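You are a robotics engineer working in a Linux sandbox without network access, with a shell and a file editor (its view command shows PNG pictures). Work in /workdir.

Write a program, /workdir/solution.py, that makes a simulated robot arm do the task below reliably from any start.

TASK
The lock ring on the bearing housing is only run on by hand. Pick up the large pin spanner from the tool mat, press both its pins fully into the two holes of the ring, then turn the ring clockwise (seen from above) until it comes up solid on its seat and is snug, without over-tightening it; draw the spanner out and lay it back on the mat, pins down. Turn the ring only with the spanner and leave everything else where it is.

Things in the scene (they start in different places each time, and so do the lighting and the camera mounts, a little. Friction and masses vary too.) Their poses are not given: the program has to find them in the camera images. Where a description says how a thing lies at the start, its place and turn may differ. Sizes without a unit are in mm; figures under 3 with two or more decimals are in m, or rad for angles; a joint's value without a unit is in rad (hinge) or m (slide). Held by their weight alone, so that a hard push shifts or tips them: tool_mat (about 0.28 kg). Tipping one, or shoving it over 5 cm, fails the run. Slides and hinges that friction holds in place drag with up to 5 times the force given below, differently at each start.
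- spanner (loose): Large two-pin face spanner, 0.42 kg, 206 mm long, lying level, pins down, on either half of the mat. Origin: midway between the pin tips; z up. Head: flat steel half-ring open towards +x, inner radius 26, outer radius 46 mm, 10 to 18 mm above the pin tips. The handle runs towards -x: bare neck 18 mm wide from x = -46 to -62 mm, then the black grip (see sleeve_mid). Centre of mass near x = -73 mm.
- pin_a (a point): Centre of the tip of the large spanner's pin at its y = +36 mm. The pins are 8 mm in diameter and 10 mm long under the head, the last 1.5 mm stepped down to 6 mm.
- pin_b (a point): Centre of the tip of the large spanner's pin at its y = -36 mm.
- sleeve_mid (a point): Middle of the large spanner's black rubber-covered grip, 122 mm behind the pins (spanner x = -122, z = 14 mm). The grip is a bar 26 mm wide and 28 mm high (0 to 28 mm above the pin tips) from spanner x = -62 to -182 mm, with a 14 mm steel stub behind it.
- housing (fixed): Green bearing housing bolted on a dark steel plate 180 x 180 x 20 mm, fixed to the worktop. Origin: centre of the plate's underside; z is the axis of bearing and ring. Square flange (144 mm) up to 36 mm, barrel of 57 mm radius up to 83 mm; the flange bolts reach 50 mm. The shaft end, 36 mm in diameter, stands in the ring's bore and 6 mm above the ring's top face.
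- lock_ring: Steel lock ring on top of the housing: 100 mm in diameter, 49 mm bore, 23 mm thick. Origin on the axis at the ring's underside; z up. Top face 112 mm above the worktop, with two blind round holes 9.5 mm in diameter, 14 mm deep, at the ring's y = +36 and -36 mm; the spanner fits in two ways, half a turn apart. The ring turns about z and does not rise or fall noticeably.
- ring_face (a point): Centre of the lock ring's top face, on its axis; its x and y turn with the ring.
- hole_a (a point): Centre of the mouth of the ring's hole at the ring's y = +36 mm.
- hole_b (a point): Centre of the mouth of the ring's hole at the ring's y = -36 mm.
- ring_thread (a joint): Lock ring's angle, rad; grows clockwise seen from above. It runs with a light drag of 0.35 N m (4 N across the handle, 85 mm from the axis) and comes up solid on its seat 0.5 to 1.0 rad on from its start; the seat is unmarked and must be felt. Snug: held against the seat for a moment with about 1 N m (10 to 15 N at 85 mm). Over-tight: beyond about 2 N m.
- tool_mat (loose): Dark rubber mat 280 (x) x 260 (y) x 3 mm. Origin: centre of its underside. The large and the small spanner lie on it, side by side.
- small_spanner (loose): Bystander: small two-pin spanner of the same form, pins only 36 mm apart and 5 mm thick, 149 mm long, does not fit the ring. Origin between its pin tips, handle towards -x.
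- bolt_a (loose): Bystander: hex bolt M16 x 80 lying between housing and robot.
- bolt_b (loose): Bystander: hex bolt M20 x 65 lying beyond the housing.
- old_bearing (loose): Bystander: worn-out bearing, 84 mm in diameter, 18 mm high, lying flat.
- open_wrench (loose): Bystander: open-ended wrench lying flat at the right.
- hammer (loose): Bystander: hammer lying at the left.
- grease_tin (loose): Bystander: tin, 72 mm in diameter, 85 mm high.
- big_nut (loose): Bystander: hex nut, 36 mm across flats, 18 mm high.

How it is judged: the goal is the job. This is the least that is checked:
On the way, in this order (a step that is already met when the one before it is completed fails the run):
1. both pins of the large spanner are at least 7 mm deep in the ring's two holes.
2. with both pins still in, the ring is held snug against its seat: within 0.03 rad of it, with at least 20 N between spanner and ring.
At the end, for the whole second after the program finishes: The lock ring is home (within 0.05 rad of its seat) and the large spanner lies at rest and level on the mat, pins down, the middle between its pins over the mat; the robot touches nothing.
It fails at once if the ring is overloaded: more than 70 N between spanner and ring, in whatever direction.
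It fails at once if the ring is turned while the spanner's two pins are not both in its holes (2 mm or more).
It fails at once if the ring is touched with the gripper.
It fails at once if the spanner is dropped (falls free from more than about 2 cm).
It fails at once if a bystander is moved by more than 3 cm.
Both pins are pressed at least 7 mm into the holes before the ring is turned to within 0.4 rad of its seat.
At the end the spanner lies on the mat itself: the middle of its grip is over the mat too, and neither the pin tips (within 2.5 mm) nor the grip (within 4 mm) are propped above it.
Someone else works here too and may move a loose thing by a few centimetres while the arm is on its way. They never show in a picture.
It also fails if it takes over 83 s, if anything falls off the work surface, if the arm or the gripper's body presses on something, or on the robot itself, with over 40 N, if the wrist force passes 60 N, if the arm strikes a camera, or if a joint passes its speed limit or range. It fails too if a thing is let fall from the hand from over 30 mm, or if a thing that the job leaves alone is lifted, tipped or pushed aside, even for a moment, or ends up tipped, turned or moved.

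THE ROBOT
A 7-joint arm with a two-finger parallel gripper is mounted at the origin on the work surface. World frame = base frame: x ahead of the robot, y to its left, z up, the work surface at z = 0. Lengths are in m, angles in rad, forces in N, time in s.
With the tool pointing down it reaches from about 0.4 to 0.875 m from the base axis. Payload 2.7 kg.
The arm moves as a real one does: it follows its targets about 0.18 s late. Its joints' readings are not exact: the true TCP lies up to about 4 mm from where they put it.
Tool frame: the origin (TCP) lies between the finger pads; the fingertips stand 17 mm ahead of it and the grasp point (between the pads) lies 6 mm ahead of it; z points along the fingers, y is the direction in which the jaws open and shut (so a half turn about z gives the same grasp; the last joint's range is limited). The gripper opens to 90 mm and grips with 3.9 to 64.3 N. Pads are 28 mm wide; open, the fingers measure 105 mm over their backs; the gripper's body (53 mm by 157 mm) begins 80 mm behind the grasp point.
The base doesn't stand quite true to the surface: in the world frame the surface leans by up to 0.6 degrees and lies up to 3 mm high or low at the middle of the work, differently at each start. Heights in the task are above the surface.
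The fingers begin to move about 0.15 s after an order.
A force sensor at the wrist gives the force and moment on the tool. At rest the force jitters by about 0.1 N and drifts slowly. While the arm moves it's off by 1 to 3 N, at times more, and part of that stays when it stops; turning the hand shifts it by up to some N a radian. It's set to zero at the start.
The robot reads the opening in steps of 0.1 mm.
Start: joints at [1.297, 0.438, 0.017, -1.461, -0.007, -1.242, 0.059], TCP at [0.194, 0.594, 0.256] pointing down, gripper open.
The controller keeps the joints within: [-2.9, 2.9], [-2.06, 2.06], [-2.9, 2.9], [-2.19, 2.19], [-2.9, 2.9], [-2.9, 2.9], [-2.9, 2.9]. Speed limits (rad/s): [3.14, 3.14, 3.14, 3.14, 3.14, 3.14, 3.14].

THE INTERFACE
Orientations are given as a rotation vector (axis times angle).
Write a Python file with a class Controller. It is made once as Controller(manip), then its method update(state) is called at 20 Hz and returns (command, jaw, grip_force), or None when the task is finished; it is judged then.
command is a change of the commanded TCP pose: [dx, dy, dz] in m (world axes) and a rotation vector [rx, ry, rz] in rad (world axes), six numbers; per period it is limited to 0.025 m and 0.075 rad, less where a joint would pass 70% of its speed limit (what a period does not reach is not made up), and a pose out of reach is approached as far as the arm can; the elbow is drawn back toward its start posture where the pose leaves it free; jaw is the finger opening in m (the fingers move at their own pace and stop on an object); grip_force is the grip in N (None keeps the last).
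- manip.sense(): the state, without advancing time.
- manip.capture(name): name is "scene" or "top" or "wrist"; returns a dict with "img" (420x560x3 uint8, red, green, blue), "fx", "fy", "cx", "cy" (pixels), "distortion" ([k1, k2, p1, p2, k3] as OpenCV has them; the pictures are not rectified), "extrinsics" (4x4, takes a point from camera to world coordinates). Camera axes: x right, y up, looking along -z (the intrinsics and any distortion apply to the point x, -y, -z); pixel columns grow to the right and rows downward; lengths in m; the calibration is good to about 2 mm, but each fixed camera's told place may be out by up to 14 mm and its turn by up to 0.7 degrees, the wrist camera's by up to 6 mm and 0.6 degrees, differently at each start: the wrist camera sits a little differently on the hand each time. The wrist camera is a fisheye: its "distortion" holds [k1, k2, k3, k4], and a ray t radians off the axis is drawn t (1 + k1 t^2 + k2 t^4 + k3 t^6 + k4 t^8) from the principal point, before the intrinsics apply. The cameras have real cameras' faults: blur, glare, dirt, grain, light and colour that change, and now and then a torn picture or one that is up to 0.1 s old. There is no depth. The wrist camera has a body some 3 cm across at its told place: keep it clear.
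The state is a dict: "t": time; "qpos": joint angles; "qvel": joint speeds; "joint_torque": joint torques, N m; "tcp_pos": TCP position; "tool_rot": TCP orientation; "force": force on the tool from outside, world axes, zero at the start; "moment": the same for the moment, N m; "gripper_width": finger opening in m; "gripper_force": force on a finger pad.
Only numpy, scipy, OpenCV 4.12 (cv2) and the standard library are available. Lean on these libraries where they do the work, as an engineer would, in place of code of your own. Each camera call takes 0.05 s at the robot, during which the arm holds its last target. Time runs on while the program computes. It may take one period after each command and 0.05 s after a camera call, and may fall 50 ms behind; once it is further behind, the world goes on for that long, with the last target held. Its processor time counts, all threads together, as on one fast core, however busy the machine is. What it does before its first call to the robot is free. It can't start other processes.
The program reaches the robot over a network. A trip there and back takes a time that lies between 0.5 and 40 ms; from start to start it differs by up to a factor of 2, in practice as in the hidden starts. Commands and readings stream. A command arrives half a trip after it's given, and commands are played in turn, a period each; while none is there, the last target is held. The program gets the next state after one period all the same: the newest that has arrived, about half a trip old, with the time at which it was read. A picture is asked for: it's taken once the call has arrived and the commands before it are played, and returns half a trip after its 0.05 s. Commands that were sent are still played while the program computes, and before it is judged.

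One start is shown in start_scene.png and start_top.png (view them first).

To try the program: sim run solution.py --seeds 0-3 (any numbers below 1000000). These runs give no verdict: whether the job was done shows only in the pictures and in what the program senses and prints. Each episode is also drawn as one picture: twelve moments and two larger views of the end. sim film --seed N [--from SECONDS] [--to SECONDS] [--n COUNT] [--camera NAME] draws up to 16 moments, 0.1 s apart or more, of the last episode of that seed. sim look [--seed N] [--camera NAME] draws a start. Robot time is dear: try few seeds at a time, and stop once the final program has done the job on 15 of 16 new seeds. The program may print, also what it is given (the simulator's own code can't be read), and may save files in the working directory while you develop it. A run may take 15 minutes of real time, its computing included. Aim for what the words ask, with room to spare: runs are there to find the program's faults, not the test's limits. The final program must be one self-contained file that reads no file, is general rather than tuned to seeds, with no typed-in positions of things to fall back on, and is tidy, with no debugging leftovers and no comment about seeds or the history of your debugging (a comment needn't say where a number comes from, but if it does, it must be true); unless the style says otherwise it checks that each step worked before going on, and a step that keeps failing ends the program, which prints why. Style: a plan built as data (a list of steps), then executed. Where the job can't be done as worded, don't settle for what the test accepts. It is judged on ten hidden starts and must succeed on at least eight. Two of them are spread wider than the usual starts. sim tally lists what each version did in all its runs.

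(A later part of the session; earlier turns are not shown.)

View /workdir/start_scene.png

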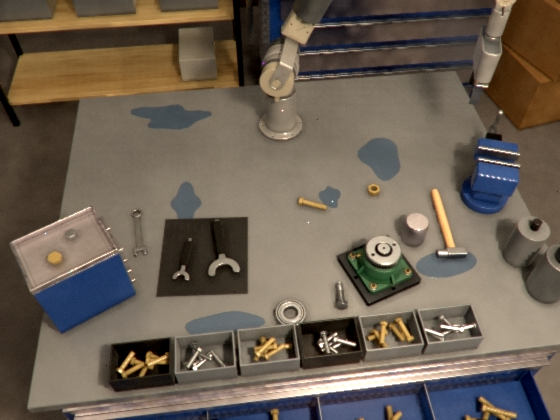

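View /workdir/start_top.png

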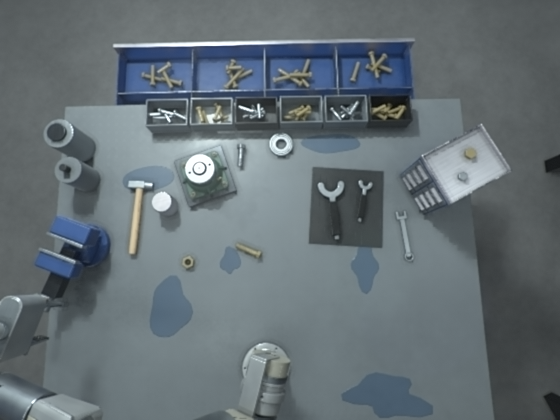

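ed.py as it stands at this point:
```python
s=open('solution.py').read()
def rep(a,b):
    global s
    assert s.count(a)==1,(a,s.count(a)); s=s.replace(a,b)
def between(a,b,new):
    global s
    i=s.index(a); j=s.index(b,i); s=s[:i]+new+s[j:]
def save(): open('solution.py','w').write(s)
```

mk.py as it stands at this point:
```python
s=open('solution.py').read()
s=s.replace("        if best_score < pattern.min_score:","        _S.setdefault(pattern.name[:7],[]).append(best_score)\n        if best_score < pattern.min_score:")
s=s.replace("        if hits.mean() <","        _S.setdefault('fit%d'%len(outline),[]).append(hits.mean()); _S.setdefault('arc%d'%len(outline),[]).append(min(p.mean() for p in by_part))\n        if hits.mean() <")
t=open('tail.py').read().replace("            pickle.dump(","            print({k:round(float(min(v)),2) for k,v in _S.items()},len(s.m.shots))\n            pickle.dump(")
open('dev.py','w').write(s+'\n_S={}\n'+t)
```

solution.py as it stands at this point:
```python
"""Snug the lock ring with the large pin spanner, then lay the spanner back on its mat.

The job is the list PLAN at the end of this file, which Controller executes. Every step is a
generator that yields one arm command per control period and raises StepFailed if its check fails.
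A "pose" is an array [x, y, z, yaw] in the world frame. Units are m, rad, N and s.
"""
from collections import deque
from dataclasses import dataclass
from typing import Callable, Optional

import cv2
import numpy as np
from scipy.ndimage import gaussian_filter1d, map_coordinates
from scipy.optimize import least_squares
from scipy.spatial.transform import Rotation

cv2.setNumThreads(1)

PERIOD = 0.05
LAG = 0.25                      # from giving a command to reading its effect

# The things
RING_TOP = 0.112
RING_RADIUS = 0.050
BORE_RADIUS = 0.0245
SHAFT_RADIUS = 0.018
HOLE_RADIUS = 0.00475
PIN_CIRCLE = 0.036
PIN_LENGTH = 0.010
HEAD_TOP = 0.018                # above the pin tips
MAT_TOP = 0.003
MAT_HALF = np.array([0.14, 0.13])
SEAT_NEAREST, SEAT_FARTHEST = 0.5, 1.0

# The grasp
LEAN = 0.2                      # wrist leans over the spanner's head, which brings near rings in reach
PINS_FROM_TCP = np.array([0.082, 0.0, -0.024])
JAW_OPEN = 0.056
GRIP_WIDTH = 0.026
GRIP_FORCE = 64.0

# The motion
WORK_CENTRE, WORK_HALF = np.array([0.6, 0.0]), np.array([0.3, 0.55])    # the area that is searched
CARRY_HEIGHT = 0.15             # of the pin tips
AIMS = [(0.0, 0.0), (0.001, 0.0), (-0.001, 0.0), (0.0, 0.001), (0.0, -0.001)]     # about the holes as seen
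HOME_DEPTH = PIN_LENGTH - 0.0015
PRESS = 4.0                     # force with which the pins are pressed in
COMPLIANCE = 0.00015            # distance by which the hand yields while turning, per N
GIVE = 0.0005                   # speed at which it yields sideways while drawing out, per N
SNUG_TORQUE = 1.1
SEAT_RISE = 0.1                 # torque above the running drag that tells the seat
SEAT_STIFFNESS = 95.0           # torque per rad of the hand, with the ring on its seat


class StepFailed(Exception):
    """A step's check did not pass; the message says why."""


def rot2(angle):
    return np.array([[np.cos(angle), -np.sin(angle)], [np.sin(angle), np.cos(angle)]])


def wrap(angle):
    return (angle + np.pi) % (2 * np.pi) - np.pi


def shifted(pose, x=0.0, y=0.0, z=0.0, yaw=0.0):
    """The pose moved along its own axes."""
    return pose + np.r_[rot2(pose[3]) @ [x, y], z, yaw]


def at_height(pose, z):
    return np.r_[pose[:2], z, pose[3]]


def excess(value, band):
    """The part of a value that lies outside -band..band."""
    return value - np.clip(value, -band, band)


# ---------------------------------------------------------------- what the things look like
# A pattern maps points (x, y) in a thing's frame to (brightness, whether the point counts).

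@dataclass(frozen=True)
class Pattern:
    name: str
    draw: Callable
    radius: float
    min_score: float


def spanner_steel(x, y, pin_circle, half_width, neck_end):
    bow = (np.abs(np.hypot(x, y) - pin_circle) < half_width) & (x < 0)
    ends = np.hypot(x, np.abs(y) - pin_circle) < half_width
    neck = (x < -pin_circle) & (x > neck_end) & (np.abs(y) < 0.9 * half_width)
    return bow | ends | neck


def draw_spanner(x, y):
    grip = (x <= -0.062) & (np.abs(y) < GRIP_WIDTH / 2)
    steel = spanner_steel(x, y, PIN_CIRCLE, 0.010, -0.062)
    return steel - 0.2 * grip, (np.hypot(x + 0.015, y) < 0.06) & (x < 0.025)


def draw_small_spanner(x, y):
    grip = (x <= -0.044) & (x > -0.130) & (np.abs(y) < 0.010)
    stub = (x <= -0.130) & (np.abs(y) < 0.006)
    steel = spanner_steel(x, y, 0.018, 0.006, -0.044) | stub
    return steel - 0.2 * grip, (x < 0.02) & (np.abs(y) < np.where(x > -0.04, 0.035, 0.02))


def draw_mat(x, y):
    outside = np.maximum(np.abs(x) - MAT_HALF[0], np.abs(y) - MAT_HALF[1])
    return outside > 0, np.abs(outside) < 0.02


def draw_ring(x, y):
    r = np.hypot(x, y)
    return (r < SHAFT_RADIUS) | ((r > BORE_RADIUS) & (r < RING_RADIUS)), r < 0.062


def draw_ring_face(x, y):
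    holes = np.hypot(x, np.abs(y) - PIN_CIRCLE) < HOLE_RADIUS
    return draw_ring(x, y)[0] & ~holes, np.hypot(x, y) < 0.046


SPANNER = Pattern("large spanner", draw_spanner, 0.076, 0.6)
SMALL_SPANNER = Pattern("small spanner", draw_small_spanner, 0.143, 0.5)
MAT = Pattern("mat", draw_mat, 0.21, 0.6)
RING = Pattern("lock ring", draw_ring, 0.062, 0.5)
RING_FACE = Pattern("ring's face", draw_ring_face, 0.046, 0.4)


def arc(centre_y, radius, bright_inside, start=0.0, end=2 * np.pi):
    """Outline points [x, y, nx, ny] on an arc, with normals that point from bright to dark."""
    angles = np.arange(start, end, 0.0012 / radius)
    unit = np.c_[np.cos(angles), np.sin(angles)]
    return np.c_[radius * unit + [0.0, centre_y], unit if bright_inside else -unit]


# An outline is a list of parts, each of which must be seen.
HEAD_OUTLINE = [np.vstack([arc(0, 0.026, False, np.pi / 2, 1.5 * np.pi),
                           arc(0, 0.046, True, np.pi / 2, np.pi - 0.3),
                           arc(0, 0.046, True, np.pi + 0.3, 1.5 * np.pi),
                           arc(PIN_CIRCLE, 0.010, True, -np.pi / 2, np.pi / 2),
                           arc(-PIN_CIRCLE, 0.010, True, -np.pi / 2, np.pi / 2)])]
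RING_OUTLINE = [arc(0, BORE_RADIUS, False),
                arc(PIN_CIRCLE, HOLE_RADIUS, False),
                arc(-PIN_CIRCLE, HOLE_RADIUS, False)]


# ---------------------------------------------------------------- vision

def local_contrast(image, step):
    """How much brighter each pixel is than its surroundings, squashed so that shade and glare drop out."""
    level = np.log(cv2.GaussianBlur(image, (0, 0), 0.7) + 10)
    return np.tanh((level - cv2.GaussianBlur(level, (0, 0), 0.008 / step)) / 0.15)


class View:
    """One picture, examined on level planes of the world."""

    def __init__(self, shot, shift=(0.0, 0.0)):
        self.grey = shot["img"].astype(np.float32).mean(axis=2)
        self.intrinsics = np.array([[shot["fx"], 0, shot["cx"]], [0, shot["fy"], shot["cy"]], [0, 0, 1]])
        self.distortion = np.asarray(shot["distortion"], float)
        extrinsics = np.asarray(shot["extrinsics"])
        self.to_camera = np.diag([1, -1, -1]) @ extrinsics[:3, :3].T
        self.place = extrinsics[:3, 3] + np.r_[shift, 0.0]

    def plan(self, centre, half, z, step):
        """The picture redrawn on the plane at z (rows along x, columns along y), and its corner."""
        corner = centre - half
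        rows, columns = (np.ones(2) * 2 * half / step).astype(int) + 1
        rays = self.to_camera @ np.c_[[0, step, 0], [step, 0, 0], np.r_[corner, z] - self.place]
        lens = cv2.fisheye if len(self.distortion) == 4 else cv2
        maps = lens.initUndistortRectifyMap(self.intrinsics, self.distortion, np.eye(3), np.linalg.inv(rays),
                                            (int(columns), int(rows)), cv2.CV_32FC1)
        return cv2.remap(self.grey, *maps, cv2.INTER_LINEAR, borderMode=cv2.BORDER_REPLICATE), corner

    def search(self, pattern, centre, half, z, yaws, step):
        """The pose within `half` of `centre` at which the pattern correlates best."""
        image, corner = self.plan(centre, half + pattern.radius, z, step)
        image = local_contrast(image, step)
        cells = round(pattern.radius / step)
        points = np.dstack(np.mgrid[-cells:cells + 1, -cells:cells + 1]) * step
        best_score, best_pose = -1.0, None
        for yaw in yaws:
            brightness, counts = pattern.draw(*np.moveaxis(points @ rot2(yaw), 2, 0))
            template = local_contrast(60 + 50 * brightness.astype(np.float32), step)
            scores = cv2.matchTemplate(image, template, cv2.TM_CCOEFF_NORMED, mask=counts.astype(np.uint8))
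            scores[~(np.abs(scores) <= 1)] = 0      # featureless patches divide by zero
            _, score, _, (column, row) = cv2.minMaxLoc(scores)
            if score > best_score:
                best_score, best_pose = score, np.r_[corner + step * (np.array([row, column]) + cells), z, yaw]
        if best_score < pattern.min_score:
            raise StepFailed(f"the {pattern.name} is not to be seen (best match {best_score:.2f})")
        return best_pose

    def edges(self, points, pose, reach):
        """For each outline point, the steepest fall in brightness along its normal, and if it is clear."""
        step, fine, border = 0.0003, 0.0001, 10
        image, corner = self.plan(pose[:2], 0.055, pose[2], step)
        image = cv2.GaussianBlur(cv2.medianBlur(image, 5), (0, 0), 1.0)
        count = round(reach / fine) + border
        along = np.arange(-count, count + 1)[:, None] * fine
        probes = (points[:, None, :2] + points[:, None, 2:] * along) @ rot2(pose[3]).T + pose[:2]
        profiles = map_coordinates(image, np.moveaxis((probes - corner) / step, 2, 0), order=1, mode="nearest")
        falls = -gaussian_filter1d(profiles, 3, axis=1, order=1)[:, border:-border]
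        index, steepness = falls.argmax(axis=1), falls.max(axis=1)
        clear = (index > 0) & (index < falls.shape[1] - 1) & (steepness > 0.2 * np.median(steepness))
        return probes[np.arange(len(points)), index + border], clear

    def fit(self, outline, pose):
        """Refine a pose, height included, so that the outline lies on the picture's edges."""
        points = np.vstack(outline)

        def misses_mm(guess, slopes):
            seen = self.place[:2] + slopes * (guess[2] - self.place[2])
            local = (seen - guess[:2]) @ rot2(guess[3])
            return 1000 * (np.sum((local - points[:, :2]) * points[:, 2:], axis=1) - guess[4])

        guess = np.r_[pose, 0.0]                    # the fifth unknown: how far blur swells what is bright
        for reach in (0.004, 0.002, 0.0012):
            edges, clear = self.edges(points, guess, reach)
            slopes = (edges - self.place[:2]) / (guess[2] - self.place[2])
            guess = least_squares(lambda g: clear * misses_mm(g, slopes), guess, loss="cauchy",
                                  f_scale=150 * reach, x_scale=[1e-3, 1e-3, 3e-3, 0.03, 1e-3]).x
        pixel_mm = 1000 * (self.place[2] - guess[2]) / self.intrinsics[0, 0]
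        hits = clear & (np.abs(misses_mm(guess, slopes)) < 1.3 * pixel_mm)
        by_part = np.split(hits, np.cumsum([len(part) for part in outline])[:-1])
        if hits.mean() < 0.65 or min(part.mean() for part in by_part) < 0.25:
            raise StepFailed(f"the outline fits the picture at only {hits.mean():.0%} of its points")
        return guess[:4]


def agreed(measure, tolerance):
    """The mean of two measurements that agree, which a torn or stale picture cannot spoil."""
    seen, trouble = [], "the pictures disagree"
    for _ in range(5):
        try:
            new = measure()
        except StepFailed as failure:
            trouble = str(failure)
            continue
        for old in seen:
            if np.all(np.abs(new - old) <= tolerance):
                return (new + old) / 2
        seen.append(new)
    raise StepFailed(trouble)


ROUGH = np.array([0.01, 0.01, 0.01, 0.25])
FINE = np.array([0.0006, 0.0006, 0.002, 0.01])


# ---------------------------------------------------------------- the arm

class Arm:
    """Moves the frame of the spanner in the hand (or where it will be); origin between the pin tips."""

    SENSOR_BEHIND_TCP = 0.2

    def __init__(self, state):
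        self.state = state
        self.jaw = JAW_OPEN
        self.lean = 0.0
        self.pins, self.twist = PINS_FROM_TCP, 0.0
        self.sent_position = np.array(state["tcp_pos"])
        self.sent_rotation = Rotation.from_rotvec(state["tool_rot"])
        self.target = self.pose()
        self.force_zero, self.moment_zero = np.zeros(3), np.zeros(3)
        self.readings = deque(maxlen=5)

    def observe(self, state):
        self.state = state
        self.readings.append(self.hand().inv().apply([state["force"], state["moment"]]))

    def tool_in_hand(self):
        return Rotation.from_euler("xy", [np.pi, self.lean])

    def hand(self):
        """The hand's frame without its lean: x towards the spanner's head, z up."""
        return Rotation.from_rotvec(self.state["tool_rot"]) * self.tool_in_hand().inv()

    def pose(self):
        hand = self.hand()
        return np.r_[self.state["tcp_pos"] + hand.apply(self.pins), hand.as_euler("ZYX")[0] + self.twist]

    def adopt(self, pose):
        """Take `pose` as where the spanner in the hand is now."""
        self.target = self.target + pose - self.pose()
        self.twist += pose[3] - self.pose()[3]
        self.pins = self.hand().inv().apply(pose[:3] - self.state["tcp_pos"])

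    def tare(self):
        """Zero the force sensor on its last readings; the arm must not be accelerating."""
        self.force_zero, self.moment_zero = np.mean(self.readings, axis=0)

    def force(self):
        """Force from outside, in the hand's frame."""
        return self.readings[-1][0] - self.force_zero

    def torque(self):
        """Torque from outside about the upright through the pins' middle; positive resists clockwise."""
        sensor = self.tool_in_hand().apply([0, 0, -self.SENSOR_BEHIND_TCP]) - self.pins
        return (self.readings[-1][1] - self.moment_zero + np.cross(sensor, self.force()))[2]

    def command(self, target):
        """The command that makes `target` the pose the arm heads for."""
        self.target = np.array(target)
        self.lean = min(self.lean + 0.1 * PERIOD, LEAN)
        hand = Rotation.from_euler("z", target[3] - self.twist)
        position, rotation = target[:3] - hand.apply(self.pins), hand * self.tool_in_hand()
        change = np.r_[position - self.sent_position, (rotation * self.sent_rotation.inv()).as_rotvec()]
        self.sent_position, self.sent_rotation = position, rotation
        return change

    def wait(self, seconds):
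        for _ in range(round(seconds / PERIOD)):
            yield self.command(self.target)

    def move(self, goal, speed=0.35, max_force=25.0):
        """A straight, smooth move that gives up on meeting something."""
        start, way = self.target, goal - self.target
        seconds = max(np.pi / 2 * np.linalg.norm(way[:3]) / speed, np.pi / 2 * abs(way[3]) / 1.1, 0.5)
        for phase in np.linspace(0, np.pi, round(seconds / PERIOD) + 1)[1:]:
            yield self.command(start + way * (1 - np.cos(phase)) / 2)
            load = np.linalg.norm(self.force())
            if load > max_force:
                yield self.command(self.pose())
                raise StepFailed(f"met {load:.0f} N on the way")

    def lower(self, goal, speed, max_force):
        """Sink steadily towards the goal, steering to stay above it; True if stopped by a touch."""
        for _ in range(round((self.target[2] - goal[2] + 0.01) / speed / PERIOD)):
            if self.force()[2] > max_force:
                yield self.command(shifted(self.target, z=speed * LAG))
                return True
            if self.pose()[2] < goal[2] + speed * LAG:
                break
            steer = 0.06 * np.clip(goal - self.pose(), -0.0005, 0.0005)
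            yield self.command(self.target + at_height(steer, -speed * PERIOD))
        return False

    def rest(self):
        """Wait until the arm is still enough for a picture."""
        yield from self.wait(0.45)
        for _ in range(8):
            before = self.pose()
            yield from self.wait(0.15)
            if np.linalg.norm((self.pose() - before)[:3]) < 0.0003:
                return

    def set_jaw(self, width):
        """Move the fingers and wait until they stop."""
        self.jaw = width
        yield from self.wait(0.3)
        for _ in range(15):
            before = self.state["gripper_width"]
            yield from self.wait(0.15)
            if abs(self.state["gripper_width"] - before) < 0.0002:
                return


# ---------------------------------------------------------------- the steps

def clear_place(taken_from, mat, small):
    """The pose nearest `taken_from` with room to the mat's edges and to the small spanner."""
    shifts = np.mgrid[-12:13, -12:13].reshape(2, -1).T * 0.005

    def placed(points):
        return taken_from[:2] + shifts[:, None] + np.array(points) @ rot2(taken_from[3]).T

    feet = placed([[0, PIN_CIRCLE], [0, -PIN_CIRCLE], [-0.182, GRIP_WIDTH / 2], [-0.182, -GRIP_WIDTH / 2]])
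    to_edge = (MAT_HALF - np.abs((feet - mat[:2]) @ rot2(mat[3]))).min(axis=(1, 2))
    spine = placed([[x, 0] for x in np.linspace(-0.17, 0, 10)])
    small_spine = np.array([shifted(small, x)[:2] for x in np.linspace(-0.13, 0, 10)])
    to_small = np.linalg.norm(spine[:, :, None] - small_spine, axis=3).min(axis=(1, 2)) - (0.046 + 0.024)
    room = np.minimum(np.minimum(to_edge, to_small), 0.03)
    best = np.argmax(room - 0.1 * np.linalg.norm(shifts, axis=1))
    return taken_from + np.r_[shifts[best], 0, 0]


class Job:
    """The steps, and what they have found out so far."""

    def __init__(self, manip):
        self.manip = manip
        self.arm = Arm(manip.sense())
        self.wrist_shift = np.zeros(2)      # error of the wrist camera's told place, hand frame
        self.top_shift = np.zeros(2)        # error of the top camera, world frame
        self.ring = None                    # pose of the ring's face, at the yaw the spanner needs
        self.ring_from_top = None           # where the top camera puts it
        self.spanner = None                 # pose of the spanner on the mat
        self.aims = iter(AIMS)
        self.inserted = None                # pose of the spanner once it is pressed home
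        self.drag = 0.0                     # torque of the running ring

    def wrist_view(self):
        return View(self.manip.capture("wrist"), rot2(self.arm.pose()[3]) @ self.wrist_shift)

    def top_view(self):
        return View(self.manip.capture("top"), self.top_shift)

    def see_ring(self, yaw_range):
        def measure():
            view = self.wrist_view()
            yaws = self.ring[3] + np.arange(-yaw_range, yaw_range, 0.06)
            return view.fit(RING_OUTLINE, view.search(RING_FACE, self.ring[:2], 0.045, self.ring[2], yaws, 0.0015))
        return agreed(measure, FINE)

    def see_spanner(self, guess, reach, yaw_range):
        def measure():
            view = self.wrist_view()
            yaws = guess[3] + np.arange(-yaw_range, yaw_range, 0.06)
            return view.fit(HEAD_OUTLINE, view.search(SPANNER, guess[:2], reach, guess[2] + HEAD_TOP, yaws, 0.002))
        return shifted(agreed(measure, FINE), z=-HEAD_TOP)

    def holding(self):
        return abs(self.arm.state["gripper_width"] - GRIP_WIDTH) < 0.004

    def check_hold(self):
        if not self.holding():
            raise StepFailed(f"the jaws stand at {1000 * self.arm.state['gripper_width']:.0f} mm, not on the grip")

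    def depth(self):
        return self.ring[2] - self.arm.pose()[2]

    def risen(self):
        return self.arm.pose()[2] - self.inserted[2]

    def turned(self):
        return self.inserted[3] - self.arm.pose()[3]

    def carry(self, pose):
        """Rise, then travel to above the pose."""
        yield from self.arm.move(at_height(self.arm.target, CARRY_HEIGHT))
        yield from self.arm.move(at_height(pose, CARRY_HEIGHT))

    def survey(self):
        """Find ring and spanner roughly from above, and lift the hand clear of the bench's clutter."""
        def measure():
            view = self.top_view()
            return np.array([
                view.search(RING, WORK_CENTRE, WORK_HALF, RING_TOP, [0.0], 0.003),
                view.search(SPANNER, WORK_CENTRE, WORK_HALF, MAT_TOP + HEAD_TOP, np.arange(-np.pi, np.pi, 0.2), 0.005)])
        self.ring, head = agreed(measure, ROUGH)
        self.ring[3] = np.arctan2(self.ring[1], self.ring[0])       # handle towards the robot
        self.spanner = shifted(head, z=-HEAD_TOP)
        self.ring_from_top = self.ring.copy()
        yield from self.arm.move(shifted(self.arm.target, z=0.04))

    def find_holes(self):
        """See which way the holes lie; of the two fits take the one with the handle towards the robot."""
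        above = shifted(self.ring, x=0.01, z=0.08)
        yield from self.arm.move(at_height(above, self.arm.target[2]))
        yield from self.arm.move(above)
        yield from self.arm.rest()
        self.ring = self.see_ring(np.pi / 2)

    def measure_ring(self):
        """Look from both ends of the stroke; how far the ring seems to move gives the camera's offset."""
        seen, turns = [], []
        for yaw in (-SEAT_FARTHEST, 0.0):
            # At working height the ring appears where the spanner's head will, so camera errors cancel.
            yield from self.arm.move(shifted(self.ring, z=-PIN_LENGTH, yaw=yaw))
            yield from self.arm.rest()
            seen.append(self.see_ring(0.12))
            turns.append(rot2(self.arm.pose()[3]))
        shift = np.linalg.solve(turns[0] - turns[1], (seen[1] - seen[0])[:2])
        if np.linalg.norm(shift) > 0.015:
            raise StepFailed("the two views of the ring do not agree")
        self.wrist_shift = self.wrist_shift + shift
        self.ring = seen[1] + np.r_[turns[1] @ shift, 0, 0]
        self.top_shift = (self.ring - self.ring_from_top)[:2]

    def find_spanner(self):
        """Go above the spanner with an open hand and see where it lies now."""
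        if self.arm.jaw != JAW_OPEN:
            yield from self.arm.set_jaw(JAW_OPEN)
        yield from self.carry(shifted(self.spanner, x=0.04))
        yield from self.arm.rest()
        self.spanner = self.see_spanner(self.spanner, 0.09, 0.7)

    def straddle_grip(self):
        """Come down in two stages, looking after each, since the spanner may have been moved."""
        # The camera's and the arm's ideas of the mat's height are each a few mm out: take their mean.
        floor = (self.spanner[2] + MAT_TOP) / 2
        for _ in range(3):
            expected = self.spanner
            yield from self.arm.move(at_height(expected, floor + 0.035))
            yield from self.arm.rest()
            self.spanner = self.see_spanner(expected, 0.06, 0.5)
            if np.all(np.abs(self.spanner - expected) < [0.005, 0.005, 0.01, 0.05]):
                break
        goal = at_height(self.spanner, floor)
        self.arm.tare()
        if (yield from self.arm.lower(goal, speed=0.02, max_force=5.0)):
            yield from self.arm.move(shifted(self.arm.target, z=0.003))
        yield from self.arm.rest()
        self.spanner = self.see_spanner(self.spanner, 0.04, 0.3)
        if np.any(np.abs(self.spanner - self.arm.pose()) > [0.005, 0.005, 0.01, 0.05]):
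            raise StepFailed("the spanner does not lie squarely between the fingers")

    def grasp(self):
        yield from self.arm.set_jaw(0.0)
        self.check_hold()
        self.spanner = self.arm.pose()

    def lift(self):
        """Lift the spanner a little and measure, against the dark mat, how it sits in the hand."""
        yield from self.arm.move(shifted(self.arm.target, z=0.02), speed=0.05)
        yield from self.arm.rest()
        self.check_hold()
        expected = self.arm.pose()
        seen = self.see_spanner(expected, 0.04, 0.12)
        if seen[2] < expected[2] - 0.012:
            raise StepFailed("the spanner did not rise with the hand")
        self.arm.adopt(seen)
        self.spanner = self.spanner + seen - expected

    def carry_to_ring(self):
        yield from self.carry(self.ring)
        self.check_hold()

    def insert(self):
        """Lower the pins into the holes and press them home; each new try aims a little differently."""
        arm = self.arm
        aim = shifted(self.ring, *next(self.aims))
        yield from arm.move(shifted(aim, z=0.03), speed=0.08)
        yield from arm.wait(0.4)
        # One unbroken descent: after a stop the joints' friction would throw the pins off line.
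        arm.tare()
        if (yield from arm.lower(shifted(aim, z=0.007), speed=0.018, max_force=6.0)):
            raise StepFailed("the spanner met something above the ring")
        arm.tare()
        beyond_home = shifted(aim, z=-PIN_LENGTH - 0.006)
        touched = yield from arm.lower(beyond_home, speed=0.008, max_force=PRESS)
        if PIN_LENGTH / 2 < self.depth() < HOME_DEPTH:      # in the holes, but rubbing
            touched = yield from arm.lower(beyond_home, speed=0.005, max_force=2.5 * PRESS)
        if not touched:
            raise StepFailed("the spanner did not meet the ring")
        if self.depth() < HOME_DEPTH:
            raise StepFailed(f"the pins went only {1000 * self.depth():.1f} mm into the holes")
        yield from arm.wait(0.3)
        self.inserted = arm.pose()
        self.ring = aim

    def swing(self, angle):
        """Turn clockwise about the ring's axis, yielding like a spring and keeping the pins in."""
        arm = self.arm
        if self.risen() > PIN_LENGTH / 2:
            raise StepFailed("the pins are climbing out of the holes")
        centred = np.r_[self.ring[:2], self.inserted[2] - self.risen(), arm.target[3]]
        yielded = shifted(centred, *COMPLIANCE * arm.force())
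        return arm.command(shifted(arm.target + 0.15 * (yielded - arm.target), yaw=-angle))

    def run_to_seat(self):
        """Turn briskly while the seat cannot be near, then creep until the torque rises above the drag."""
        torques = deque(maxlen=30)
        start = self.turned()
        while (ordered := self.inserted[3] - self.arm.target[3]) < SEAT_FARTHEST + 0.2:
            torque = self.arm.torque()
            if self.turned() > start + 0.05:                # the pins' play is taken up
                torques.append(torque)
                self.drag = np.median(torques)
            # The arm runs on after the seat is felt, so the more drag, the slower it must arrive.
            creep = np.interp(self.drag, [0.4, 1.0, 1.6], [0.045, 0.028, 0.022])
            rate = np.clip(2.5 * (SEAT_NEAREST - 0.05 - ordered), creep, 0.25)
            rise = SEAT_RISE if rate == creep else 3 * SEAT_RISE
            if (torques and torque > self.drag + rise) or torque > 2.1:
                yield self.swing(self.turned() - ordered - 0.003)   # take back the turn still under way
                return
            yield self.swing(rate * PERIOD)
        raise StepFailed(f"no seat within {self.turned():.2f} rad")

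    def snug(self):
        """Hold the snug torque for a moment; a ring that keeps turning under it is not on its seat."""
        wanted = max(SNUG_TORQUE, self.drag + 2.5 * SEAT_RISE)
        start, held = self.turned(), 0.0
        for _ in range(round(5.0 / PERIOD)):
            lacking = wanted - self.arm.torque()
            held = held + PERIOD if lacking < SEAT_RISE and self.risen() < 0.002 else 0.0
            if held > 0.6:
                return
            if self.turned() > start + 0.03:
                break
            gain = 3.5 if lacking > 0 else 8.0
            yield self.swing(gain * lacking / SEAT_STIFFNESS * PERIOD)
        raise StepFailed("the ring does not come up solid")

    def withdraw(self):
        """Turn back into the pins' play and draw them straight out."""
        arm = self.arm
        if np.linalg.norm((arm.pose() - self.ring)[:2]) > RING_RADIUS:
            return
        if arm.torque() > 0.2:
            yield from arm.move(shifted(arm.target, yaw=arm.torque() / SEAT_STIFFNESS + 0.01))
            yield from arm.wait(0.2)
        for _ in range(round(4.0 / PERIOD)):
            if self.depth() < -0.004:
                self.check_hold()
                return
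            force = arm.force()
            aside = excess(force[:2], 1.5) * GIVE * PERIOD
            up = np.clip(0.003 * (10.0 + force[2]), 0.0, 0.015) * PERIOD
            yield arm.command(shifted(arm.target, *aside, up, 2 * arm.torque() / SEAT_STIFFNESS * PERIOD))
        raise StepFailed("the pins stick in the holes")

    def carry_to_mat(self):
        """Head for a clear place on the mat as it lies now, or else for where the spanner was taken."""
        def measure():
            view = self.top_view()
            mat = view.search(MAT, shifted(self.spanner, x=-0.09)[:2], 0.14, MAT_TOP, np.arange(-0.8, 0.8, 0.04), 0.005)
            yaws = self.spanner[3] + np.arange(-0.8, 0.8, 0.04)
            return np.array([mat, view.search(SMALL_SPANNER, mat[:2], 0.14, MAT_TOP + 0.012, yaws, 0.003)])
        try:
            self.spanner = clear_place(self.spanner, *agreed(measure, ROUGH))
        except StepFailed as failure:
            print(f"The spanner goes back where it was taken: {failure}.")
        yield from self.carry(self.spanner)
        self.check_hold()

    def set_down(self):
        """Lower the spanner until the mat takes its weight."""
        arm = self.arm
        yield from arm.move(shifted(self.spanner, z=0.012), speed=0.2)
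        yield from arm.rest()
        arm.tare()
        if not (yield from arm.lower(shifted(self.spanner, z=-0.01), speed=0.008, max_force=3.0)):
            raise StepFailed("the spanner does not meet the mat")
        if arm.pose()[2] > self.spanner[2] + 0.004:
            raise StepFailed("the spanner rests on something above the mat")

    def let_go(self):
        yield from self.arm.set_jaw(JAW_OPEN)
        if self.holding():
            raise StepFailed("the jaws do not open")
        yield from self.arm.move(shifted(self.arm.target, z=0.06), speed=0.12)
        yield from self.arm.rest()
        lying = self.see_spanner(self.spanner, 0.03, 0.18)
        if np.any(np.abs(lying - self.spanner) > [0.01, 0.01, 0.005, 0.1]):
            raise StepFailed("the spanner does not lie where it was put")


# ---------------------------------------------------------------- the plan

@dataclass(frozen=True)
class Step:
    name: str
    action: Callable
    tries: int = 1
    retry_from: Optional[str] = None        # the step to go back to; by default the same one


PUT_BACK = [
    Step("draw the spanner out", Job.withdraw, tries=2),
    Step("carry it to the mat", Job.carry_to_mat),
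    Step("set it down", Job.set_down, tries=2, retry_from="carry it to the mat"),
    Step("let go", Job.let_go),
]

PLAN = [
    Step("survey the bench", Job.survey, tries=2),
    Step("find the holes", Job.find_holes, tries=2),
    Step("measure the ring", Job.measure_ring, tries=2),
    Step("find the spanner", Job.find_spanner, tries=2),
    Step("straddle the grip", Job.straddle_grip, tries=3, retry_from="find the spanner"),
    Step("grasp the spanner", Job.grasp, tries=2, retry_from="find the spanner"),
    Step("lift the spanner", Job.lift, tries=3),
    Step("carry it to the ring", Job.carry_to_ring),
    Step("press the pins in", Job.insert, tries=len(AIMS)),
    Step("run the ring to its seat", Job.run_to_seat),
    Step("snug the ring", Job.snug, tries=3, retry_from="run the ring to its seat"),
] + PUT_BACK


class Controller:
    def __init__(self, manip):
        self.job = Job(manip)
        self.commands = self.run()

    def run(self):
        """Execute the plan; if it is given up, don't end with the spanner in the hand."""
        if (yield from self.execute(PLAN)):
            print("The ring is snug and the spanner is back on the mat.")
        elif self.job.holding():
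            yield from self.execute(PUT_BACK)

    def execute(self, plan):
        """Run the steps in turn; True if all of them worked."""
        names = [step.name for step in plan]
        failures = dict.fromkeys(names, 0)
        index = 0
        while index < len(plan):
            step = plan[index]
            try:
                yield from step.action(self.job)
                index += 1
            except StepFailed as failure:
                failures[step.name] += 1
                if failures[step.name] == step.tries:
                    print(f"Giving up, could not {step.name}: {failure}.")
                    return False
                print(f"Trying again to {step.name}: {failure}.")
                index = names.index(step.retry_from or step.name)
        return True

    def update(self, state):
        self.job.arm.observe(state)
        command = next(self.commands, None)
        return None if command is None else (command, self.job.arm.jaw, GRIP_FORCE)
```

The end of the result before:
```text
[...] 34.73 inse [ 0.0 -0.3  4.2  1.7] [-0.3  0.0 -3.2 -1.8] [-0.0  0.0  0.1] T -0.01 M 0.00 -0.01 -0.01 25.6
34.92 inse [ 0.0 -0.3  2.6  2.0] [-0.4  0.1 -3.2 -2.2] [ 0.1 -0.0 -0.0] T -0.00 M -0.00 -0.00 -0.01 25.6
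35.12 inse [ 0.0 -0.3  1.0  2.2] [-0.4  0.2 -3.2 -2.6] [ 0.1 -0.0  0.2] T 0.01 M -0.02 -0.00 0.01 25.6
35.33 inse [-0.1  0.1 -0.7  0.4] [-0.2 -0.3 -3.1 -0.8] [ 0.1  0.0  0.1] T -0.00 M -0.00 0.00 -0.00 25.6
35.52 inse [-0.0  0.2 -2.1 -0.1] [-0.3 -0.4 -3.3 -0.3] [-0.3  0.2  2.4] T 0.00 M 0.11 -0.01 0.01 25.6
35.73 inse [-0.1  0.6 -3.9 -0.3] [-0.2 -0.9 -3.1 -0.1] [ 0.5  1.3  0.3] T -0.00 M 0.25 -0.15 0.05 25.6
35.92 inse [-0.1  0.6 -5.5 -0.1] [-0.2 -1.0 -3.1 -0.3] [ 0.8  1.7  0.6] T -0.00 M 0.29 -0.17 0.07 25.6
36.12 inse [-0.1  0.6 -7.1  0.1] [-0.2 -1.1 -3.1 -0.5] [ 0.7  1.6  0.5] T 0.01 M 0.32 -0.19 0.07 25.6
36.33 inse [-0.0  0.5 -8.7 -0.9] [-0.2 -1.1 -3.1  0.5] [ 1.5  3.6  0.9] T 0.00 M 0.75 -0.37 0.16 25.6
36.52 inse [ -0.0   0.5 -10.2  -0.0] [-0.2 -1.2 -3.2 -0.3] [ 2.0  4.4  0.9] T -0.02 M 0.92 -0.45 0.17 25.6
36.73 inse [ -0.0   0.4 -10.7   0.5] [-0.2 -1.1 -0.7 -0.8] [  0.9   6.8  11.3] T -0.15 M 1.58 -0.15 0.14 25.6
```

```bash
cd /workdir; cat > e7.py <<'E'
from ed import *
rep("""    def wrist_view(self):""","""    def summary(self):
        return (f"pins {1000 * (self.ring[2] - self.inserted[2]):.0f} mm in, ring turned {self.seat_angle:.2f} rad "
                f"against {self.drag:.2f} N m of drag, peak torque {self.peak_torque:.2f} N m")

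    def wrist_view(self):""")
rep("# torque of the running ring\n","# torque of the running ring\n        self.peak_torque = 0.0\n        self.seat_angle = None\n")
rep("""        centred = np.r_""","""        self.peak_torque = max(self.peak_torque, arm.torque())
        centred = np.r_""")
rep("""            if held > 0.6:
""","""            if held > 0.6:
                self.seat_angle = self.turned()
""")
rep('print("The ring is snug and the spanner is back on the mat.")','print(f"The ring is on its seat and the spanner back on the mat: {self.job.summary()}.")')
rep("torque > 2.1:","torque > OVER_TIGHT:")
rep("SNUG_TORQUE = 1.1\n","SNUG_TORQUE = 1.1\nOVER_TIGHT = 2.0\n")
rep("ROUGH = np","# How closely two poses must agree: from the top camera, and from the wrist camera.\nROUGH = np")
save()
E
python3 e7.py; python3 mk.py; sed -n 1,60p solution.py; sed -n '/^# ---.* the arm/,$p' solution.py; awk 'length>120' solution.py; sim run solution.py --seeds 100-103
```

```text
"""Snug the lock ring with the large pin spanner, then lay the spanner back on its mat.

The job is the list PLAN at the end of this file, which Controller executes. Every step is a
generator that yields one arm command per control period and raises StepFailed if its check fails.
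A "pose" is an array [x, y, z, yaw] in the world frame. Units are m, rad, N and s.
"""
from collections import deque
from dataclasses import dataclass
from typing import Callable, Optional

import cv2
import numpy as np
from scipy.ndimage import gaussian_filter1d, map_coordinates
from scipy.optimize import least_squares
from scipy.spatial.transform import Rotation

cv2.setNumThreads(1)

PERIOD = 0.05
LAG = 0.25                      # from giving a command to reading its effect

# The things
RING_TOP = 0.112
RING_RADIUS = 0.050
BORE_RADIUS = 0.0245
SHAFT_RADIUS = 0.018
HOLE_RADIUS = 0.00475
PIN_CIRCLE = 0.036
PIN_LENGTH = 0.010
HEAD_TOP = 0.018                # above the pin tips
MAT_TOP = 0.003
MAT_HALF = np.array([0.14, 0.13])
SEAT_NEAREST, SEAT_FARTHEST = 0.5, 1.0

# The grasp
LEAN = 0.2                      # wrist leans over the spanner's head, which brings near rings in reach
PINS_FROM_TCP = np.array([0.082, 0.0, -0.024])
JAW_OPEN = 0.056
GRIP_WIDTH = 0.026
GRIP_FORCE = 64.0

# The motion
WORK_CENTRE, WORK_HALF = np.array([0.6, 0.0]), np.array([0.3, 0.55])    # the area that is searched
CARRY_HEIGHT = 0.15             # of the pin tips
AIMS = [(0.0, 0.0), (0.001, 0.0), (-0.001, 0.0), (0.0, 0.001), (0.0, -0.001)]     # about the holes as seen
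HOME_DEPTH = PIN_LENGTH - 0.0015
PRESS = 4.0                     # force with which the pins are pressed in
COMPLIANCE = 0.00015            # distance by which the hand yields while turning, per N
GIVE = 0.0005                   # speed at which it yields sideways while drawing out, per N
SNUG_TORQUE = 1.1
OVER_TIGHT = 2.0
SEAT_RISE = 0.1                 # torque above the running drag that tells the seat
SEAT_STIFFNESS = 95.0           # torque per rad of the hand, with the ring on its seat


class StepFailed(Exception):
    """A step's check did not pass; the message says why."""


def rot2(angle):
# ---------------------------------------------------------------- the arm

class Arm:
    """Moves the frame of the spanner in the hand (or where it will be); origin between the pin tips."""

    SENSOR_BEHIND_TCP = 0.2

    def __init__(self, state):
        self.state = state
        self.jaw = JAW_OPEN
        self.lean = 0.0
        self.pins, self.twist = PINS_FROM_TCP, 0.0
        self.sent_position = np.array(state["tcp_pos"])
        self.sent_rotation = Rotation.from_rotvec(state["tool_rot"])
        self.target = self.pose()
        self.force_zero, self.moment_zero = np.zeros(3), np.zeros(3)
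        self.readings = deque(maxlen=5)

    def observe(self, state):
        self.state = state
        self.readings.append(self.hand().inv().apply([state["force"], state["moment"]]))

    def tool_in_hand(self):
        return Rotation.from_euler("xy", [np.pi, self.lean])

    def hand(self):
        """The hand's frame without its lean: x towards the spanner's head, z up."""
        return Rotation.from_rotvec(self.state["tool_rot"]) * self.tool_in_hand().inv()

    def pose(self):
        hand = self.hand()
        return np.r_[self.state["tcp_pos"] + hand.apply(self.pins), hand.as_euler("ZYX")[0] + self.twist]

    def adopt(self, pose):
        """Take `pose` as where the spanner in the hand is now."""
        self.target = self.target + pose - self.pose()
        self.twist += pose[3] - self.pose()[3]
        self.pins = self.hand().inv().apply(pose[:3] - self.state["tcp_pos"])

    def tare(self):
        """Zero the force sensor on its last readings; the arm must not be accelerating."""
        self.force_zero, self.moment_zero = np.mean(self.readings, axis=0)

    def force(self):
        """Force from outside, in the hand's frame."""
        return self.readings[-1][0] - self.force_zero

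    def torque(self):
        """Torque from outside about the upright through the pins' middle; positive resists clockwise."""
        sensor = self.tool_in_hand().apply([0, 0, -self.SENSOR_BEHIND_TCP]) - self.pins
        return (self.readings[-1][1] - self.moment_zero + np.cross(sensor, self.force()))[2]

    def command(self, target):
        """The command that makes `target` the pose the arm heads for."""
        self.target = np.array(target)
        self.lean = min(self.lean + 0.1 * PERIOD, LEAN)
        hand = Rotation.from_euler("z", target[3] - self.twist)
        position, rotation = target[:3] - hand.apply(self.pins), hand * self.tool_in_hand()
        change = np.r_[position - self.sent_position, (rotation * self.sent_rotation.inv()).as_rotvec()]
        self.sent_position, self.sent_rotation = position, rotation
        return change

    def wait(self, seconds):
        for _ in range(round(seconds / PERIOD)):
            yield self.command(self.target)

    def move(self, goal, speed=0.35, max_force=25.0):
        """A straight, smooth move that gives up on meeting something."""
        start, way = self.target, goal - self.target
        seconds = max(np.pi / 2 * np.linalg.norm(way[:3]) / speed, np.pi / 2 * abs(way[3]) / 1.1, 0.5)
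        for phase in np.linspace(0, np.pi, round(seconds / PERIOD) + 1)[1:]:
            yield self.command(start + way * (1 - np.cos(phase)) / 2)
            load = np.linalg.norm(self.force())
            if load > max_force:
                yield self.command(self.pose())
                raise StepFailed(f"met {load:.0f} N on the way")

    def lower(self, goal, speed, max_force):
        """Sink steadily towards the goal, steering to stay above it; True if stopped by a touch."""
        for _ in range(round((self.target[2] - goal[2] + 0.01) / speed / PERIOD)):
            if self.force()[2] > max_force:
                yield self.command(shifted(self.target, z=speed * LAG))
                return True
            if self.pose()[2] < goal[2] + speed * LAG:
                break
            steer = 0.06 * np.clip(goal - self.pose(), -0.0005, 0.0005)
            yield self.command(self.target + at_height(steer, -speed * PERIOD))
        return False

    def rest(self):
        """Wait until the arm is still enough for a picture."""
        yield from self.wait(0.45)
        for _ in range(8):
            before = self.pose()
            yield from self.wait(0.15)
            if np.linalg.norm((self.pose() - before)[:3]) < 0.0003:
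                return

    def set_jaw(self, width):
        """Move the fingers and wait until they stop."""
        self.jaw = width
        yield from self.wait(0.3)
        for _ in range(15):
            before = self.state["gripper_width"]
            yield from self.wait(0.15)
            if abs(self.state["gripper_width"] - before) < 0.0002:
                return


# ---------------------------------------------------------------- the steps

def clear_place(taken_from, mat, small):
    """The pose nearest `taken_from` with room to the mat's edges and to the small spanner."""
    shifts = np.mgrid[-12:13, -12:13].reshape(2, -1).T * 0.005

    def placed(points):
        return taken_from[:2] + shifts[:, None] + np.array(points) @ rot2(taken_from[3]).T

    feet = placed([[0, PIN_CIRCLE], [0, -PIN_CIRCLE], [-0.182, GRIP_WIDTH / 2], [-0.182, -GRIP_WIDTH / 2]])
    to_edge = (MAT_HALF - np.abs((feet - mat[:2]) @ rot2(mat[3]))).min(axis=(1, 2))
    spine = placed([[x, 0] for x in np.linspace(-0.17, 0, 10)])
    small_spine = np.array([shifted(small, x)[:2] for x in np.linspace(-0.13, 0, 10)])
    to_small = np.linalg.norm(spine[:, :, None] - small_spine, axis=3).min(axis=(1, 2)) - (0.046 + 0.024)
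    room = np.minimum(np.minimum(to_edge, to_small), 0.03)
    best = np.argmax(room - 0.1 * np.linalg.norm(shifts, axis=1))
    return taken_from + np.r_[shifts[best], 0, 0]


class Job:
    """The steps, and what they have found out so far."""

    def __init__(self, manip):
        self.manip = manip
        self.arm = Arm(manip.sense())
        self.wrist_shift = np.zeros(2)      # error of the wrist camera's told place, hand frame
        self.top_shift = np.zeros(2)        # error of the top camera, world frame
        self.ring = None                    # pose of the ring's face, at the yaw the spanner needs
        self.ring_from_top = None           # where the top camera puts it
        self.spanner = None                 # pose of the spanner on the mat
        self.aims = iter(AIMS)
        self.inserted = None                # pose of the spanner once it is pressed home
        self.drag = 0.0                     # torque of the running ring
        self.peak_torque = 0.0
        self.seat_angle = None

    def summary(self):
        return (f"pins {1000 * (self.ring[2] - self.inserted[2]):.0f} mm in, ring turned {self.seat_angle:.2f} rad "
                f"against {self.drag:.2f} N m of drag, peak torque {self.peak_torque:.2f} N m")

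    def wrist_view(self):
        return View(self.manip.capture("wrist"), rot2(self.arm.pose()[3]) @ self.wrist_shift)

    def top_view(self):
        return View(self.manip.capture("top"), self.top_shift)

    def see_ring(self, yaw_range):
        def measure():
            view = self.wrist_view()
            yaws = self.ring[3] + np.arange(-yaw_range, yaw_range, 0.06)
            return view.fit(RING_OUTLINE, view.search(RING_FACE, self.ring[:2], 0.045, self.ring[2], yaws, 0.0015))
        return agreed(measure, FINE)

    def see_spanner(self, guess, reach, yaw_range):
        def measure():
            view = self.wrist_view()
            yaws = guess[3] + np.arange(-yaw_range, yaw_range, 0.06)
            return view.fit(HEAD_OUTLINE, view.search(SPANNER, guess[:2], reach, guess[2] + HEAD_TOP, yaws, 0.002))
        return shifted(agreed(measure, FINE), z=-HEAD_TOP)

    def holding(self):
        return abs(self.arm.state["gripper_width"] - GRIP_WIDTH) < 0.004

    def check_hold(self):
        if not self.holding():
            raise StepFailed(f"the jaws stand at {1000 * self.arm.state['gripper_width']:.0f} mm, not on the grip")

    def depth(self):
        return self.ring[2] - self.arm.pose()[2]

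    def risen(self):
        return self.arm.pose()[2] - self.inserted[2]

    def turned(self):
        return self.inserted[3] - self.arm.pose()[3]

    def carry(self, pose):
        """Rise, then travel to above the pose."""
        yield from self.arm.move(at_height(self.arm.target, CARRY_HEIGHT))
        yield from self.arm.move(at_height(pose, CARRY_HEIGHT))

    def survey(self):
        """Find ring and spanner roughly from above, and lift the hand clear of the bench's clutter."""
        def measure():
            view = self.top_view()
            return np.array([
                view.search(RING, WORK_CENTRE, WORK_HALF, RING_TOP, [0.0], 0.003),
                view.search(SPANNER, WORK_CENTRE, WORK_HALF, MAT_TOP + HEAD_TOP, np.arange(-np.pi, np.pi, 0.2), 0.005)])
        self.ring, head = agreed(measure, ROUGH)
        self.ring[3] = np.arctan2(self.ring[1], self.ring[0])       # handle towards the robot
        self.spanner = shifted(head, z=-HEAD_TOP)
        self.ring_from_top = self.ring.copy()
        yield from self.arm.move(shifted(self.arm.target, z=0.04))

    def find_holes(self):
        """See which way the holes lie; of the two fits take the one with the handle towards the robot."""
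        above = shifted(self.ring, x=0.01, z=0.08)
        yield from self.arm.move(at_height(above, self.arm.target[2]))
        yield from self.arm.move(above)
        yield from self.arm.rest()
        self.ring = self.see_ring(np.pi / 2)

    def measure_ring(self):
        """Look from both ends of the stroke; how far the ring seems to move gives the camera's offset."""
        seen, turns = [], []
        for yaw in (-SEAT_FARTHEST, 0.0):
            # At working height the ring appears where the spanner's head will, so camera errors cancel.
            yield from self.arm.move(shifted(self.ring, z=-PIN_LENGTH, yaw=yaw))
            yield from self.arm.rest()
            seen.append(self.see_ring(0.12))
            turns.append(rot2(self.arm.pose()[3]))
        shift = np.linalg.solve(turns[0] - turns[1], (seen[1] - seen[0])[:2])
        if np.linalg.norm(shift) > 0.015:
            raise StepFailed("the two views of the ring do not agree")
        self.wrist_shift = self.wrist_shift + shift
        self.ring = seen[1] + np.r_[turns[1] @ shift, 0, 0]
        self.top_shift = (self.ring - self.ring_from_top)[:2]

    def find_spanner(self):
        """Go above the spanner with an open hand and see where it lies now."""
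        if self.arm.jaw != JAW_OPEN:
            yield from self.arm.set_jaw(JAW_OPEN)
        yield from self.carry(shifted(self.spanner, x=0.04))
        yield from self.arm.rest()
        self.spanner = self.see_spanner(self.spanner, 0.09, 0.7)

    def straddle_grip(self):
        """Come down in two stages, looking after each, since the spanner may have been moved."""
        # The camera's and the arm's ideas of the mat's height are each a few mm out: take their mean.
        floor = (self.spanner[2] + MAT_TOP) / 2
        for _ in range(3):
            expected = self.spanner
            yield from self.arm.move(at_height(expected, floor + 0.035))
            yield from self.arm.rest()
            self.spanner = self.see_spanner(expected, 0.06, 0.5)
            if np.all(np.abs(self.spanner - expected) < [0.005, 0.005, 0.01, 0.05]):
                break
        goal = at_height(self.spanner, floor)
        self.arm.tare()
        if (yield from self.arm.lower(goal, speed=0.02, max_force=5.0)):
            yield from self.arm.move(shifted(self.arm.target, z=0.003))
        yield from self.arm.rest()
        self.spanner = self.see_spanner(self.spanner, 0.04, 0.3)
        if np.any(np.abs(self.spanner - self.arm.pose()) > [0.005, 0.005, 0.01, 0.05]):
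            raise StepFailed("the spanner does not lie squarely between the fingers")

    def grasp(self):
        yield from self.arm.set_jaw(0.0)
        self.check_hold()
        self.spanner = self.arm.pose()

    def lift(self):
        """Lift the spanner a little and measure, against the dark mat, how it sits in the hand."""
        yield from self.arm.move(shifted(self.arm.target, z=0.02), speed=0.05)
        yield from self.arm.rest()
        self.check_hold()
        expected = self.arm.pose()
        seen = self.see_spanner(expected, 0.04, 0.12)
        if seen[2] < expected[2] - 0.012:
            raise StepFailed("the spanner did not rise with the hand")
        self.arm.adopt(seen)
        self.spanner = self.spanner + seen - expected

    def carry_to_ring(self):
        yield from self.carry(self.ring)
        self.check_hold()

    def insert(self):
        """Lower the pins into the holes and press them home; each new try aims a little differently."""
        arm = self.arm
        aim = shifted(self.ring, *next(self.aims))
        yield from arm.move(shifted(aim, z=0.03), speed=0.08)
        yield from arm.wait(0.4)
        # One unbroken descent: after a stop the joints' friction would throw the pins off line.
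        arm.tare()
        if (yield from arm.lower(shifted(aim, z=0.007), speed=0.018, max_force=6.0)):
            raise StepFailed("the spanner met something above the ring")
        arm.tare()
        beyond_home = shifted(aim, z=-PIN_LENGTH - 0.006)
        touched = yield from arm.lower(beyond_home, speed=0.008, max_force=PRESS)
        if PIN_LENGTH / 2 < self.depth() < HOME_DEPTH:      # in the holes, but rubbing
            touched = yield from arm.lower(beyond_home, speed=0.005, max_force=2.5 * PRESS)
        if not touched:
            raise StepFailed("the spanner did not meet the ring")
        if self.depth() < HOME_DEPTH:
            raise StepFailed(f"the pins went only {1000 * self.depth():.1f} mm into the holes")
        yield from arm.wait(0.3)
        self.inserted = arm.pose()
        self.ring = aim

    def swing(self, angle):
        """Turn clockwise about the ring's axis, yielding like a spring and keeping the pins in."""
        arm = self.arm
        if self.risen() > PIN_LENGTH / 2:
            raise StepFailed("the pins are climbing out of the holes")
        self.peak_torque = max(self.peak_torque, arm.torque())
        centred = np.r_[self.ring[:2], self.inserted[2] - self.risen(), arm.target[3]]
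        yielded = shifted(centred, *COMPLIANCE * arm.force())
        return arm.command(shifted(arm.target + 0.15 * (yielded - arm.target), yaw=-angle))

    def run_to_seat(self):
        """Turn briskly while the seat cannot be near, then creep until the torque rises above the drag."""
        torques = deque(maxlen=30)
        start = self.turned()
        while (ordered := self.inserted[3] - self.arm.target[3]) < SEAT_FARTHEST + 0.2:
            torque = self.arm.torque()
            if self.turned() > start + 0.05:                # the pins' play is taken up
                torques.append(torque)
                self.drag = np.median(torques)
            # The arm runs on after the seat is felt, so the more drag, the slower it must arrive.
            creep = np.interp(self.drag, [0.4, 1.0, 1.6], [0.045, 0.028, 0.022])
            rate = np.clip(2.5 * (SEAT_NEAREST - 0.05 - ordered), creep, 0.25)
            rise = SEAT_RISE if rate == creep else 3 * SEAT_RISE
            if (torques and torque > self.drag + rise) or torque > OVER_TIGHT:
                yield self.swing(self.turned() - ordered - 0.003)   # take back the turn still under way
                return
            yield self.swing(rate * PERIOD)
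        raise StepFailed(f"no seat within {self.turned():.2f} rad")

    def snug(self):
        """Hold the snug torque for a moment; a ring that keeps turning under it is not on its seat."""
        wanted = max(SNUG_TORQUE, self.drag + 2.5 * SEAT_RISE)
        start, held = self.turned(), 0.0
        for _ in range(round(5.0 / PERIOD)):
            lacking = wanted - self.arm.torque()
            held = held + PERIOD if lacking < SEAT_RISE and self.risen() < 0.002 else 0.0
            if held > 0.6:
                self.seat_angle = self.turned()
                return
            if self.turned() > start + 0.03:
                break
            gain = 3.5 if lacking > 0 else 8.0
            yield self.swing(gain * lacking / SEAT_STIFFNESS * PERIOD)
        raise StepFailed("the ring does not come up solid")

    def withdraw(self):
        """Turn back into the pins' play and draw them straight out."""
        arm = self.arm
        if np.linalg.norm((arm.pose() - self.ring)[:2]) > RING_RADIUS:
            return
        if arm.torque() > 0.2:
            yield from arm.move(shifted(arm.target, yaw=arm.torque() / SEAT_STIFFNESS + 0.01))
            yield from arm.wait(0.2)
        for _ in range(round(4.0 / PERIOD)):
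            if self.depth() < -0.004:
                self.check_hold()
                return
            force = arm.force()
            aside = excess(force[:2], 1.5) * GIVE * PERIOD
            up = np.clip(0.003 * (10.0 + force[2]), 0.0, 0.015) * PERIOD
            yield arm.command(shifted(arm.target, *aside, up, 2 * arm.torque() / SEAT_STIFFNESS * PERIOD))
        raise StepFailed("the pins stick in the holes")

    def carry_to_mat(self):
        """Head for a clear place on the mat as it lies now, or else for where the spanner was taken."""
        def measure():
            view = self.top_view()
            mat = view.search(MAT, shifted(self.spanner, x=-0.09)[:2], 0.14, MAT_TOP, np.arange(-0.8, 0.8, 0.04), 0.005)
            yaws = self.spanner[3] + np.arange(-0.8, 0.8, 0.04)
            return np.array([mat, view.search(SMALL_SPANNER, mat[:2], 0.14, MAT_TOP + 0.012, yaws, 0.003)])
        try:
            self.spanner = clear_place(self.spanner, *agreed(measure, ROUGH))
        except StepFailed as failure:
            print(f"The spanner goes back where it was taken: {failure}.")
        yield from self.carry(self.spanner)
        self.check_hold()

    def set_down(self):
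        """Lower the spanner until the mat takes its weight."""
        arm = self.arm
        yield from arm.move(shifted(self.spanner, z=0.012), speed=0.2)
        yield from arm.rest()
        arm.tare()
        if not (yield from arm.lower(shifted(self.spanner, z=-0.01), speed=0.008, max_force=3.0)):
            raise StepFailed("the spanner does not meet the mat")
        if arm.pose()[2] > self.spanner[2] + 0.004:
            raise StepFailed("the spanner rests on something above the mat")

    def let_go(self):
        yield from self.arm.set_jaw(JAW_OPEN)
        if self.holding():
            raise StepFailed("the jaws do not open")
        yield from self.arm.move(shifted(self.arm.target, z=0.06), speed=0.12)
        yield from self.arm.rest()
        lying = self.see_spanner(self.spanner, 0.03, 0.18)
        if np.any(np.abs(lying - self.spanner) > [0.01, 0.01, 0.005, 0.1]):
            raise StepFailed("the spanner does not lie where it was put")


# ---------------------------------------------------------------- the plan

@dataclass(frozen=True)
class Step:
    name: str
    action: Callable
    tries: int = 1
    retry_from: Optional[str] = None        # the step to go back to; by default the same one


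PUT_BACK = [
    Step("draw the spanner out", Job.withdraw, tries=2),
    Step("carry it to the mat", Job.carry_to_mat),
    Step("set it down", Job.set_down, tries=2, retry_from="carry it to the mat"),
    Step("let go", Job.let_go),
]

PLAN = [
    Step("survey the bench", Job.survey, tries=2),
    Step("find the holes", Job.find_holes, tries=2),
    Step("measure the ring", Job.measure_ring, tries=2),
    Step("find the spanner", Job.find_spanner, tries=2),
    Step("straddle the grip", Job.straddle_grip, tries=3, retry_from="find the spanner"),
    Step("grasp the spanner", Job.grasp, tries=2, retry_from="find the spanner"),
    Step("lift the spanner", Job.lift, tries=3),
    Step("carry it to the ring", Job.carry_to_ring),
    Step("press the pins in", Job.insert, tries=len(AIMS)),
    Step("run the ring to its seat", Job.run_to_seat),
    Step("snug the ring", Job.snug, tries=3, retry_from="run the ring to its seat"),
] + PUT_BACK


class Controller:
    def __init__(self, manip):
        self.job = Job(manip)
        self.commands = self.run()

    def run(self):
        """Execute the plan; if it is given up, don't end with the spanner in the hand."""
        if (yield from self.execute(PLAN)):
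            print(f"The ring is on its seat and the spanner back on the mat: {self.job.summary()}.")
        elif self.job.holding():
            yield from self.execute(PUT_BACK)

    def execute(self, plan):
        """Run the steps in turn; True if all of them worked."""
        names = [step.name for step in plan]
        failures = dict.fromkeys(names, 0)
        index = 0
        while index < len(plan):
            step = plan[index]
            try:
                yield from step.action(self.job)
                index += 1
            except StepFailed as failure:
                failures[step.name] += 1
                if failures[step.name] == step.tries:
                    print(f"Giving up, could not {step.name}: {failure}.")
                    return False
                print(f"Trying again to {step.name}: {failure}.")
                index = names.index(step.retry_from or step.name)
        return True

    def update(self, state):
        self.job.arm.observe(state)
        command = next(self.commands, None)
        return None if command is None else (command, self.job.arm.jaw, GRIP_FORCE)
seed 100: ran (50.08 s, 1.03 s of it while the program computed)
  peaks (forces smoothed over 0.04 s; joint_speed as a share of its limit): {'wrist_N': 7.46, 'joint_speed': 0.46}
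  printed:
    The ring is on its seat and the spanner back on the mat: pins 11 mm in, ring turned 0.55 rad against 1.02 N m of drag, peak torque 1.41 N m.
seed 101: ran (59.38 s, 1.18 s of it while the program computed)
  peaks (forces smoothed over 0.04 s; joint_speed as a share of its limit): {'wrist_N': 11.02, 'joint_speed': 0.45}
  printed:
    The ring is on its seat and the spanner back on the mat: pins 10 mm in, ring turned 0.89 rad against 1.00 N m of drag, peak torque 1.44 N m.
seed 102: ran (51.78 s, 1.24 s of it while the program computed)
  peaks (forces smoothed over 0.04 s; joint_speed as a share of its limit): {'wrist_N': 12.62, 'joint_speed': 0.42}
  printed:
    The ring is on its seat and the spanner back on the mat: pins 11 mm in, ring turned 0.69 rad against 0.37 N m of drag, peak torque 1.25 N m.
seed 103: ran (52.75 s, 1.06 s of it while the program computed)
  peaks (forces smoothed over 0.04 s; joint_speed as a share of its limit): {'wrist_N': 11.13, 'joint_speed': 0.29}
  printed:
    The ring is on its seat and the spanner back on the mat: pins 11 mm in, ring turned 0.61 rad against 0.68 N m of drag, peak torque 1.29 N m.
seed 100 drawn, picture: /workdir/pics/film_25_100.png
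seed 101 drawn, picture: /workdir/pics/film_25_101.png
seed 102 drawn, picture: /workdir/pics/film_25_102.png
seed 103 drawn, picture: /workdir/pics/film_25_103.png
4 run
```

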